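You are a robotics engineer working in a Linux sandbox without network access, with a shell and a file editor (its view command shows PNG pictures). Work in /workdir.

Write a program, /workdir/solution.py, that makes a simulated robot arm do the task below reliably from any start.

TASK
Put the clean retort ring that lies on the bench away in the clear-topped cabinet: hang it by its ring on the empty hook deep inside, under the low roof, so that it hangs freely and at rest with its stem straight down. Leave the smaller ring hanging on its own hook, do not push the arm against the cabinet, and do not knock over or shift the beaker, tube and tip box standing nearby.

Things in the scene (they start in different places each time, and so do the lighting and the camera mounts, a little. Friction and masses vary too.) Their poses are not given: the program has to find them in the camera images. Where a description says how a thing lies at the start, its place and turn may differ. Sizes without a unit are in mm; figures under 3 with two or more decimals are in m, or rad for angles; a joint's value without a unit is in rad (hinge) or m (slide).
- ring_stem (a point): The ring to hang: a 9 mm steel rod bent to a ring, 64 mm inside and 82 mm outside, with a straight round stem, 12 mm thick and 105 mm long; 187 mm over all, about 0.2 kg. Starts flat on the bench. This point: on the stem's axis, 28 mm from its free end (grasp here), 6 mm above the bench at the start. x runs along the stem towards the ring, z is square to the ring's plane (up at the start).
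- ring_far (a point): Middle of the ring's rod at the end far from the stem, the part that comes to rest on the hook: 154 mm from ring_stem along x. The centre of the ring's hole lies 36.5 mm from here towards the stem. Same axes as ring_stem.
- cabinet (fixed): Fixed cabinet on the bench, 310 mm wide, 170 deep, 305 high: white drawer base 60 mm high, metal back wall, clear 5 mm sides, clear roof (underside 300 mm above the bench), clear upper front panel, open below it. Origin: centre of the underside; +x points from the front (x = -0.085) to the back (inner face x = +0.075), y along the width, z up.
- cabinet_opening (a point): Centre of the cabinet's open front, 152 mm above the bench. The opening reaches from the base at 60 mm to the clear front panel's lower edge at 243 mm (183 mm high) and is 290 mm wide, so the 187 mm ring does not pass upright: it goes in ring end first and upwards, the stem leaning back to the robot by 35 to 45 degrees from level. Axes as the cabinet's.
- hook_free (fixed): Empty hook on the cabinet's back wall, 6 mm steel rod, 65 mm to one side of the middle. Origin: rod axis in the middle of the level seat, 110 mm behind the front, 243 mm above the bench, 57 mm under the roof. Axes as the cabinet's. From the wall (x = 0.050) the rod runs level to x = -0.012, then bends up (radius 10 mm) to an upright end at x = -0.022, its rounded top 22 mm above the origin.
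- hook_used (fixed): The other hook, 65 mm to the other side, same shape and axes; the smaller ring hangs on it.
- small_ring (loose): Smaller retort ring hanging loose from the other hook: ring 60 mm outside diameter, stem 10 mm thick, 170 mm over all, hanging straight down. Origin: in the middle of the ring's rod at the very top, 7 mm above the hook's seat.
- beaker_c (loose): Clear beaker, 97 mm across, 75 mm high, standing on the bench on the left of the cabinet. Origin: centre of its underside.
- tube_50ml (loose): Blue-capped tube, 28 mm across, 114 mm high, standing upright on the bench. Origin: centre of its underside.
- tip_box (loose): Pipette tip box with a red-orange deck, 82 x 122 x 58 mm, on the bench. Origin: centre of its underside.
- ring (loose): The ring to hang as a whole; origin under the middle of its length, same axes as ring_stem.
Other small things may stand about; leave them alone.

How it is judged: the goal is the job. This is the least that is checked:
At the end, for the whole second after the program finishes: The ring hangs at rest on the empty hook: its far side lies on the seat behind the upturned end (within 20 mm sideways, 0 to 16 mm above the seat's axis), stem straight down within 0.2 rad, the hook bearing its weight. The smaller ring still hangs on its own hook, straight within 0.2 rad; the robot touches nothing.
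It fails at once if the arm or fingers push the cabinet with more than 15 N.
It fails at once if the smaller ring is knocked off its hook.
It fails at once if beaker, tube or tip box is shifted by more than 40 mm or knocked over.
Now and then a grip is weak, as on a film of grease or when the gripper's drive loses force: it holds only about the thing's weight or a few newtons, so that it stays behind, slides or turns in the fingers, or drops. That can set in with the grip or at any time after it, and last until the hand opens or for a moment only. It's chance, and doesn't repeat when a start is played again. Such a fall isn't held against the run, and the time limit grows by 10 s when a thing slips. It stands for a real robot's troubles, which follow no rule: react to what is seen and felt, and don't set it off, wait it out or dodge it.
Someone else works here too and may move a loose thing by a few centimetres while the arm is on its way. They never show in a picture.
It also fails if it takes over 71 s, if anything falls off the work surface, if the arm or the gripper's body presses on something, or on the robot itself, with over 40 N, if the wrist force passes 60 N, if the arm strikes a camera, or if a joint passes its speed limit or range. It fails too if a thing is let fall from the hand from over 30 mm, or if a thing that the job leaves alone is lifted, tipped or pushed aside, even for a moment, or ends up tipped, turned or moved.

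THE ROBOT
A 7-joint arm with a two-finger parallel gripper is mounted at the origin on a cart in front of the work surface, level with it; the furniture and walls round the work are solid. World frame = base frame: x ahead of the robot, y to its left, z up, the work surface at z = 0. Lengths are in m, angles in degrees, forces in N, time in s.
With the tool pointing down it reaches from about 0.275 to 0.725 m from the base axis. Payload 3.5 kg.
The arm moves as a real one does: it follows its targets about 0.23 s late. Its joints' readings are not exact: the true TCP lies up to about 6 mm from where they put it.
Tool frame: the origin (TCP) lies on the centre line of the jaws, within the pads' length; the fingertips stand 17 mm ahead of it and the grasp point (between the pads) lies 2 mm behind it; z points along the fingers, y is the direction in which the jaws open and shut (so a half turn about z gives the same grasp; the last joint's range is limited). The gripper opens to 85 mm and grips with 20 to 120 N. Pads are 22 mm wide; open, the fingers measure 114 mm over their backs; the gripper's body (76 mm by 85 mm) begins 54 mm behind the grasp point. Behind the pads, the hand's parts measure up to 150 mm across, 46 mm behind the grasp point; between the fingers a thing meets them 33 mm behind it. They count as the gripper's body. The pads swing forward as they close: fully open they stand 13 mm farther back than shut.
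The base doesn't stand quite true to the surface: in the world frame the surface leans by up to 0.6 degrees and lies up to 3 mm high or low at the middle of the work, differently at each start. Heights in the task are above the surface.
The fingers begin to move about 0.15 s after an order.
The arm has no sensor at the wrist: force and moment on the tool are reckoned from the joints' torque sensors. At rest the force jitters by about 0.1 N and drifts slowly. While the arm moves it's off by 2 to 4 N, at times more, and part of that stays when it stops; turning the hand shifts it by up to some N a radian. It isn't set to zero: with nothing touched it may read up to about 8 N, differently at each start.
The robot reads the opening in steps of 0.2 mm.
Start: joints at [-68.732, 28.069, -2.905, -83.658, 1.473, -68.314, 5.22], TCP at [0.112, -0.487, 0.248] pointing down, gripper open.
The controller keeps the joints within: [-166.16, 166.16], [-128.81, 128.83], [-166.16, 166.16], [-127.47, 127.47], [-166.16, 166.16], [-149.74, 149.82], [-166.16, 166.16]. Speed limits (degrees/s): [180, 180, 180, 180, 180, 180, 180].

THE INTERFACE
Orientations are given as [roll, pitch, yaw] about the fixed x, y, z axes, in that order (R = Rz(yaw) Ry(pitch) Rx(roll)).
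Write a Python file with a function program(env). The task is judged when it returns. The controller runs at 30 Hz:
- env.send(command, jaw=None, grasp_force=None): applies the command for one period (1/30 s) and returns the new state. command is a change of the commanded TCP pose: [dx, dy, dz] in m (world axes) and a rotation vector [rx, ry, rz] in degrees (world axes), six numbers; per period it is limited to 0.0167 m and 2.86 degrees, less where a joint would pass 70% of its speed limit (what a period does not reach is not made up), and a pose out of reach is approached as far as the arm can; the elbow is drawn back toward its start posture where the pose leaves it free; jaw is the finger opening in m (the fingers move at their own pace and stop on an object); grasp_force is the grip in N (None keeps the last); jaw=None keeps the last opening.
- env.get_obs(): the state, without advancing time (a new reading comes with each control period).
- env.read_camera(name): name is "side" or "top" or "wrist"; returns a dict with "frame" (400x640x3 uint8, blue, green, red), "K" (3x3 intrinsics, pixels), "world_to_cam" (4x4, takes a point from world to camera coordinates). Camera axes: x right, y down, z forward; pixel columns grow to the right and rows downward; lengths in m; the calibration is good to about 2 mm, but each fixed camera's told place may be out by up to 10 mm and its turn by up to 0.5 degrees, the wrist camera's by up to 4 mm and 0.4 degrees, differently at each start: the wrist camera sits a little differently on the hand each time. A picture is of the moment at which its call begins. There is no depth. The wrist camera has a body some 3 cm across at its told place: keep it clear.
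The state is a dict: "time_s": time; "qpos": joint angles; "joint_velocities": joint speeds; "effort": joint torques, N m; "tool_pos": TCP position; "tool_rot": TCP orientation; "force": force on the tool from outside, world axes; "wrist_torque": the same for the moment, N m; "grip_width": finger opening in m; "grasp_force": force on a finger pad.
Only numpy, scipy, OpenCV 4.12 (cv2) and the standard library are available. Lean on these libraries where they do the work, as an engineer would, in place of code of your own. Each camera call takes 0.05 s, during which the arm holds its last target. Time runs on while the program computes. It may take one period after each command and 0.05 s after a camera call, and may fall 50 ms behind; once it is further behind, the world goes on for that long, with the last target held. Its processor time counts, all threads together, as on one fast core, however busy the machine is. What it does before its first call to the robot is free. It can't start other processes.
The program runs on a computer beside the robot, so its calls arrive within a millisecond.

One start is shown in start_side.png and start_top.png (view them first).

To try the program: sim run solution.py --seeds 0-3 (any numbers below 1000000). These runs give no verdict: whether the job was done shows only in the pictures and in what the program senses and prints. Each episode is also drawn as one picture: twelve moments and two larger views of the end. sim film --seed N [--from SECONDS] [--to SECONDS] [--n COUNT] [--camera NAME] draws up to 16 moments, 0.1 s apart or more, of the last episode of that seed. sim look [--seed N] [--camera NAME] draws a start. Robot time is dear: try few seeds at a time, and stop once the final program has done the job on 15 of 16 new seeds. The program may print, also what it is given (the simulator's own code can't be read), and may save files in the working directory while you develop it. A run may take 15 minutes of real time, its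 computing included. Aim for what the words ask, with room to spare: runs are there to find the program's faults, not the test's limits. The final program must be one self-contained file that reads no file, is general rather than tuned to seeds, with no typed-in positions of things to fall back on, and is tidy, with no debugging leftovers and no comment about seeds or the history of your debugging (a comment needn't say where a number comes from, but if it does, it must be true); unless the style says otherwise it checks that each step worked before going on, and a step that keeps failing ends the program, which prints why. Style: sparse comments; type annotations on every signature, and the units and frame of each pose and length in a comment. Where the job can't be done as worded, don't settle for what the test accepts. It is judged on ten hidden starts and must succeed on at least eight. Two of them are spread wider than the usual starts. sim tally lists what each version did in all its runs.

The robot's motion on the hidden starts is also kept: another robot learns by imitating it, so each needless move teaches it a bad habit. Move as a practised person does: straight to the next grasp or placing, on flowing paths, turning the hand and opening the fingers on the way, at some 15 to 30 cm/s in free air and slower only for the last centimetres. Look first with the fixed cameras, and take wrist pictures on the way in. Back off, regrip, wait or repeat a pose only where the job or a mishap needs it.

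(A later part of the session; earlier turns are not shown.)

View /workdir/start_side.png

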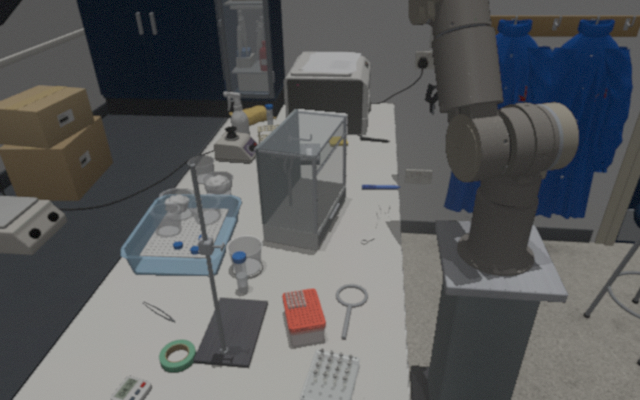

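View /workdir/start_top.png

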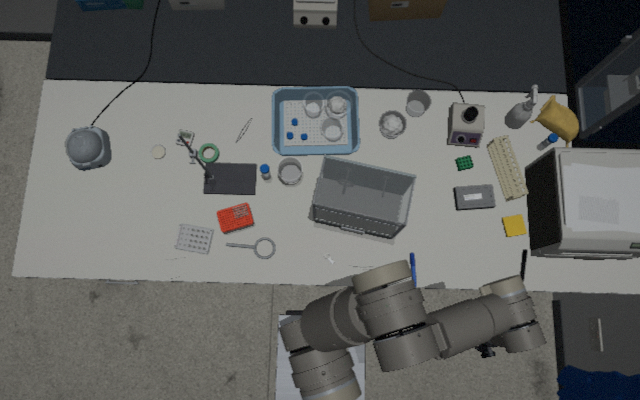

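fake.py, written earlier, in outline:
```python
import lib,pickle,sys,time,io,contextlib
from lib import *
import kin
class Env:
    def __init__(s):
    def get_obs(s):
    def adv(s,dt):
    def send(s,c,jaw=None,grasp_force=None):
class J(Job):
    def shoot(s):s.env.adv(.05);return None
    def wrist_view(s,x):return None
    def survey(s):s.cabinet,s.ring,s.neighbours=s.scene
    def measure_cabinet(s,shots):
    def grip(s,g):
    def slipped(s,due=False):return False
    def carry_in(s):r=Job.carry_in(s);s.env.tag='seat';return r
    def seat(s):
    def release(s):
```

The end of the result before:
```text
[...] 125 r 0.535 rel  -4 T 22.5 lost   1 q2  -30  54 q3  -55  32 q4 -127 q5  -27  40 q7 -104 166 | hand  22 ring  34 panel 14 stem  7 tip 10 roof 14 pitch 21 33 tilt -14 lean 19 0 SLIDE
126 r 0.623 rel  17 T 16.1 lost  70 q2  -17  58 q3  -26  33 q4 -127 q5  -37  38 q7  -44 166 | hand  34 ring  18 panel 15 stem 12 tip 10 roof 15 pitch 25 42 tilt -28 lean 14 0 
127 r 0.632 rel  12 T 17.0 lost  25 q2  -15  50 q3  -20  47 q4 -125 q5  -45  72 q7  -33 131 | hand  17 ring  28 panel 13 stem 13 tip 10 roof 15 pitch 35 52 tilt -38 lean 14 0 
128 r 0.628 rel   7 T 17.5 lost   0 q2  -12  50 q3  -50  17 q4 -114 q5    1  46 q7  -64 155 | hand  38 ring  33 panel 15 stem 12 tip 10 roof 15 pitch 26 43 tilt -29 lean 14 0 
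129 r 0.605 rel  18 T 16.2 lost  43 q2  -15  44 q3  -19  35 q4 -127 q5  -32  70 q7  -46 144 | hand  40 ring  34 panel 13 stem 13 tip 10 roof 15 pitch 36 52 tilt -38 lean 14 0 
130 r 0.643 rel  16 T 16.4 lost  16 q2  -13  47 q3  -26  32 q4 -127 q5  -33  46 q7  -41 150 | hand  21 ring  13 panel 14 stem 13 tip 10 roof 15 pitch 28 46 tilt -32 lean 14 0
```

```bash
cd /workdir && cat > t15.py <<'E'
from fake import *
for k in map(int,sys.argv[1:]):
    cab,ring,B=pickle.load(open('d/survey2.pkl','rb'))[k]
    e=Env();j=J(e);j.scene=cab,ring,B;j.hook_y=.065*(-1)**k;j.g=[]
    send=e.send;L=[]
    def s2(c,jaw=None,grasp_force=None):
        o=send(c,jaw,grasp_force);L.append((e.t,e.lost,np.degrees(e.q),e.tag,j.arm.state.copy(),np.linalg.norm(o['tool_pos']-j.arm.reached[:3])));return o
    e.send=s2
    with contextlib.redirect_stdout(io.StringIO()):j.run()
    print(k)
    for a,b in zip(L[::6],L[6::6]):
        if b[1]-a[1]>.001 or b[2][3]<-126:print('  %.1f lost %.0f err %.0f'%(b[0],(b[1]-a[1])*1e3,b[5]*1e3),b[2].round(),b[3],b[4].round(2),stretch(b[4][None]).round(3))
E
python3 t15.py 3 126 8 60 38; cat kin.py | head -30
```

```text
3
  2.6 lost 11 err 6 [ -26.  -15.   22. -120.   -4.  -40.   16.]  [  0.45  -0.11   0.4  -18.28  34.94] [0.425]
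  2.8 lost 13 err 1 [ -29.  -16.   34. -126.  -13.  -40.   41.]  [  0.44  -0.08   0.36 -31.48  31.26] [0.426]
  3.0 lost 21 err 12 [ -15.  -10.   28. -127.  -27.  -44.   66.]  [  0.44  -0.06   0.32 -44.67  28.52] [0.433]
  3.2 lost 11 err 24 [  -5.   -3.   27. -127.  -35.  -49.   91.]  [  0.44  -0.03   0.28 -57.72  26.9 ] [0.447]
126
  2.8 lost 14 err 5 [ -24.  -15.   20. -118.    4.  -42.    2.]  [ 0.45 -0.07  0.4  -9.3  34.43] [0.425]
  3.0 lost 14 err 4 [ -27.  -18.   33. -124.   -5.  -40.   28.]  [  0.45  -0.04   0.37 -23.81  31.35] [0.427]
  3.2 lost 20 err 15 [ -19.  -15.   33. -127.  -18.  -42.   53.]  [  0.44  -0.02   0.34 -38.75  29.52] [0.439]
  3.4 lost 17 err 28 [  -6.   -9.   28. -127.  -30.  -48.   78.]  [  0.44   0.01   0.31 -53.98  28.98] [0.458]
  3.6 lost 6 err 36 [  -1.   -1.   32. -126.  -36.  -56.  103.]  [  0.44   0.03   0.29 -69.39  28.99] [0.487]
8
  3.2 lost 0 err 10 [  -9.   -9.   33. -127.  -21.  -40.   53.]  [  0.46   0.03   0.34 -14.05  29.05] [0.425]
  3.4 lost 0 err 9 [   5.   -2.   27. -127.  -30.  -42.   73.]  [  0.46   0.07   0.3  -18.92  25.97] [0.425]
  3.6 lost 0 err 8 [  13.    5.   26. -127.  -35.  -43.   87.]  [  0.45   0.11   0.26 -23.1   23.62] [0.428]
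60
  2.6 lost 12 err 5 [ -23.   -7.   13. -112.   -3.  -39.    7.]  [  0.48  -0.15   0.4  -16.59  36.47] [0.449]
  2.8 lost 18 err 5 [ -23.   -8.   20. -119.  -16.  -37.   32.]  [  0.48  -0.12   0.37 -30.46  33.67] [0.444]
  3.0 lost 18 err 18 [ -22.   -6.   27. -123.  -27.  -40.   58.]  [  0.48  -0.1    0.33 -44.31  30.88] [0.455]
  3.2 lost 10 err 27 [ -18.   -1.   31. -124.  -36.  -46.   83.]  [  0.48  -0.07   0.3  -57.94  28.13] [0.476]
38
  2.4 lost 2 err 7 [ -33.  -25.   24. -122.    6.  -48.    8.]  [  0.38  -0.11   0.41 -17.43  34.68] [0.403]
  2.6 lost 1 err 6 [ -39.  -25.   39. -125.    1.  -51.   33.]  [  0.38  -0.09   0.39 -31.38  28.14] [0.422]
  2.8 lost 1 err 5 [ -43.  -24.   52. -127.   -2.  -54.   58.]  [  0.39  -0.07   0.36 -46.05  24.11] [0.436]
  3.0 lost 17 err 2 [ -25.  -14.   44. -127.  -16.  -58.   83.]  [  0.39  -0.05   0.32 -60.93  23.27] [0.442]
  3.2 lost 12 err 12 [ -15.   -6.   43. -127.  -25.  -62.  109.]  [  0.39  -0.02   0.29 -75.59  25.34] [0.452]
  3.4 lost 6 err 18 [  -9.    5.   46. -125.  -30.  -71.  134.]  [  0.39  -0.     0.26 -90.1   28.81] [0.478]
  4.1 lost 2 err 5 [ 20.  40.  10. -86. -17. -86. 166.]  [   0.41    0.07    0.18 -135.47   31.66] [0.589]
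import numpy as np
from scipy.spatial.transform import Rotation as R
np.set_printoptions(precision=4,suppress=True,linewidth=170)
AX=np.array([[0,0,1],[0,1,0],[0,0,1],[0,-1,0],[0,0,1],[0,-1,0],[0,0,1.]])
OFF=np.array([[0,0,0],[0,.1194,.3447],[0,0,0],[0,-.0993,.4167],[0,0,0],[0,-.0761,.3311],[0,0,0]])
TOOL=np.array([0,0,.3441]); RT=np.diag([-1.,-1,1])
LIM=np.radians([166.16,128.81,166.16,127.47,166.16,149.74,166.16])
HOME=np.radians([-68.732,28.069,-2.905,-83.658,1.473,-68.314,5.22])
def fk(q,full=False):
    p=np.zeros(3);r=np.eye(3);ps=[];ws=[];rs=[]
    for i in range(7):
        p=p+r@OFF[i];ps.append(p);ws.append(r@AX[i]);
        if AX[i,2]: c,s=np.cos(q[i]),np.sin(q[i]);r=r@np.array([[c,-s,0],[s,c,0],[0,0,1]])
        else: c,s=np.cos(q[i]),np.sin(q[i]*AX[i,1]);r=r@np.array([[c,0,s],[0,1,0],[-s,0,c]])
        rs.append(r)
    p=p+r@TOOL;r=r@RT;ps=np.array(ps);ws=np.array(ws)
    J=np.vstack([np.cross(ws,p-ps).T,ws.T])
    return (p,r,J,ps,ws,rs) if full else (p,r,J)
```

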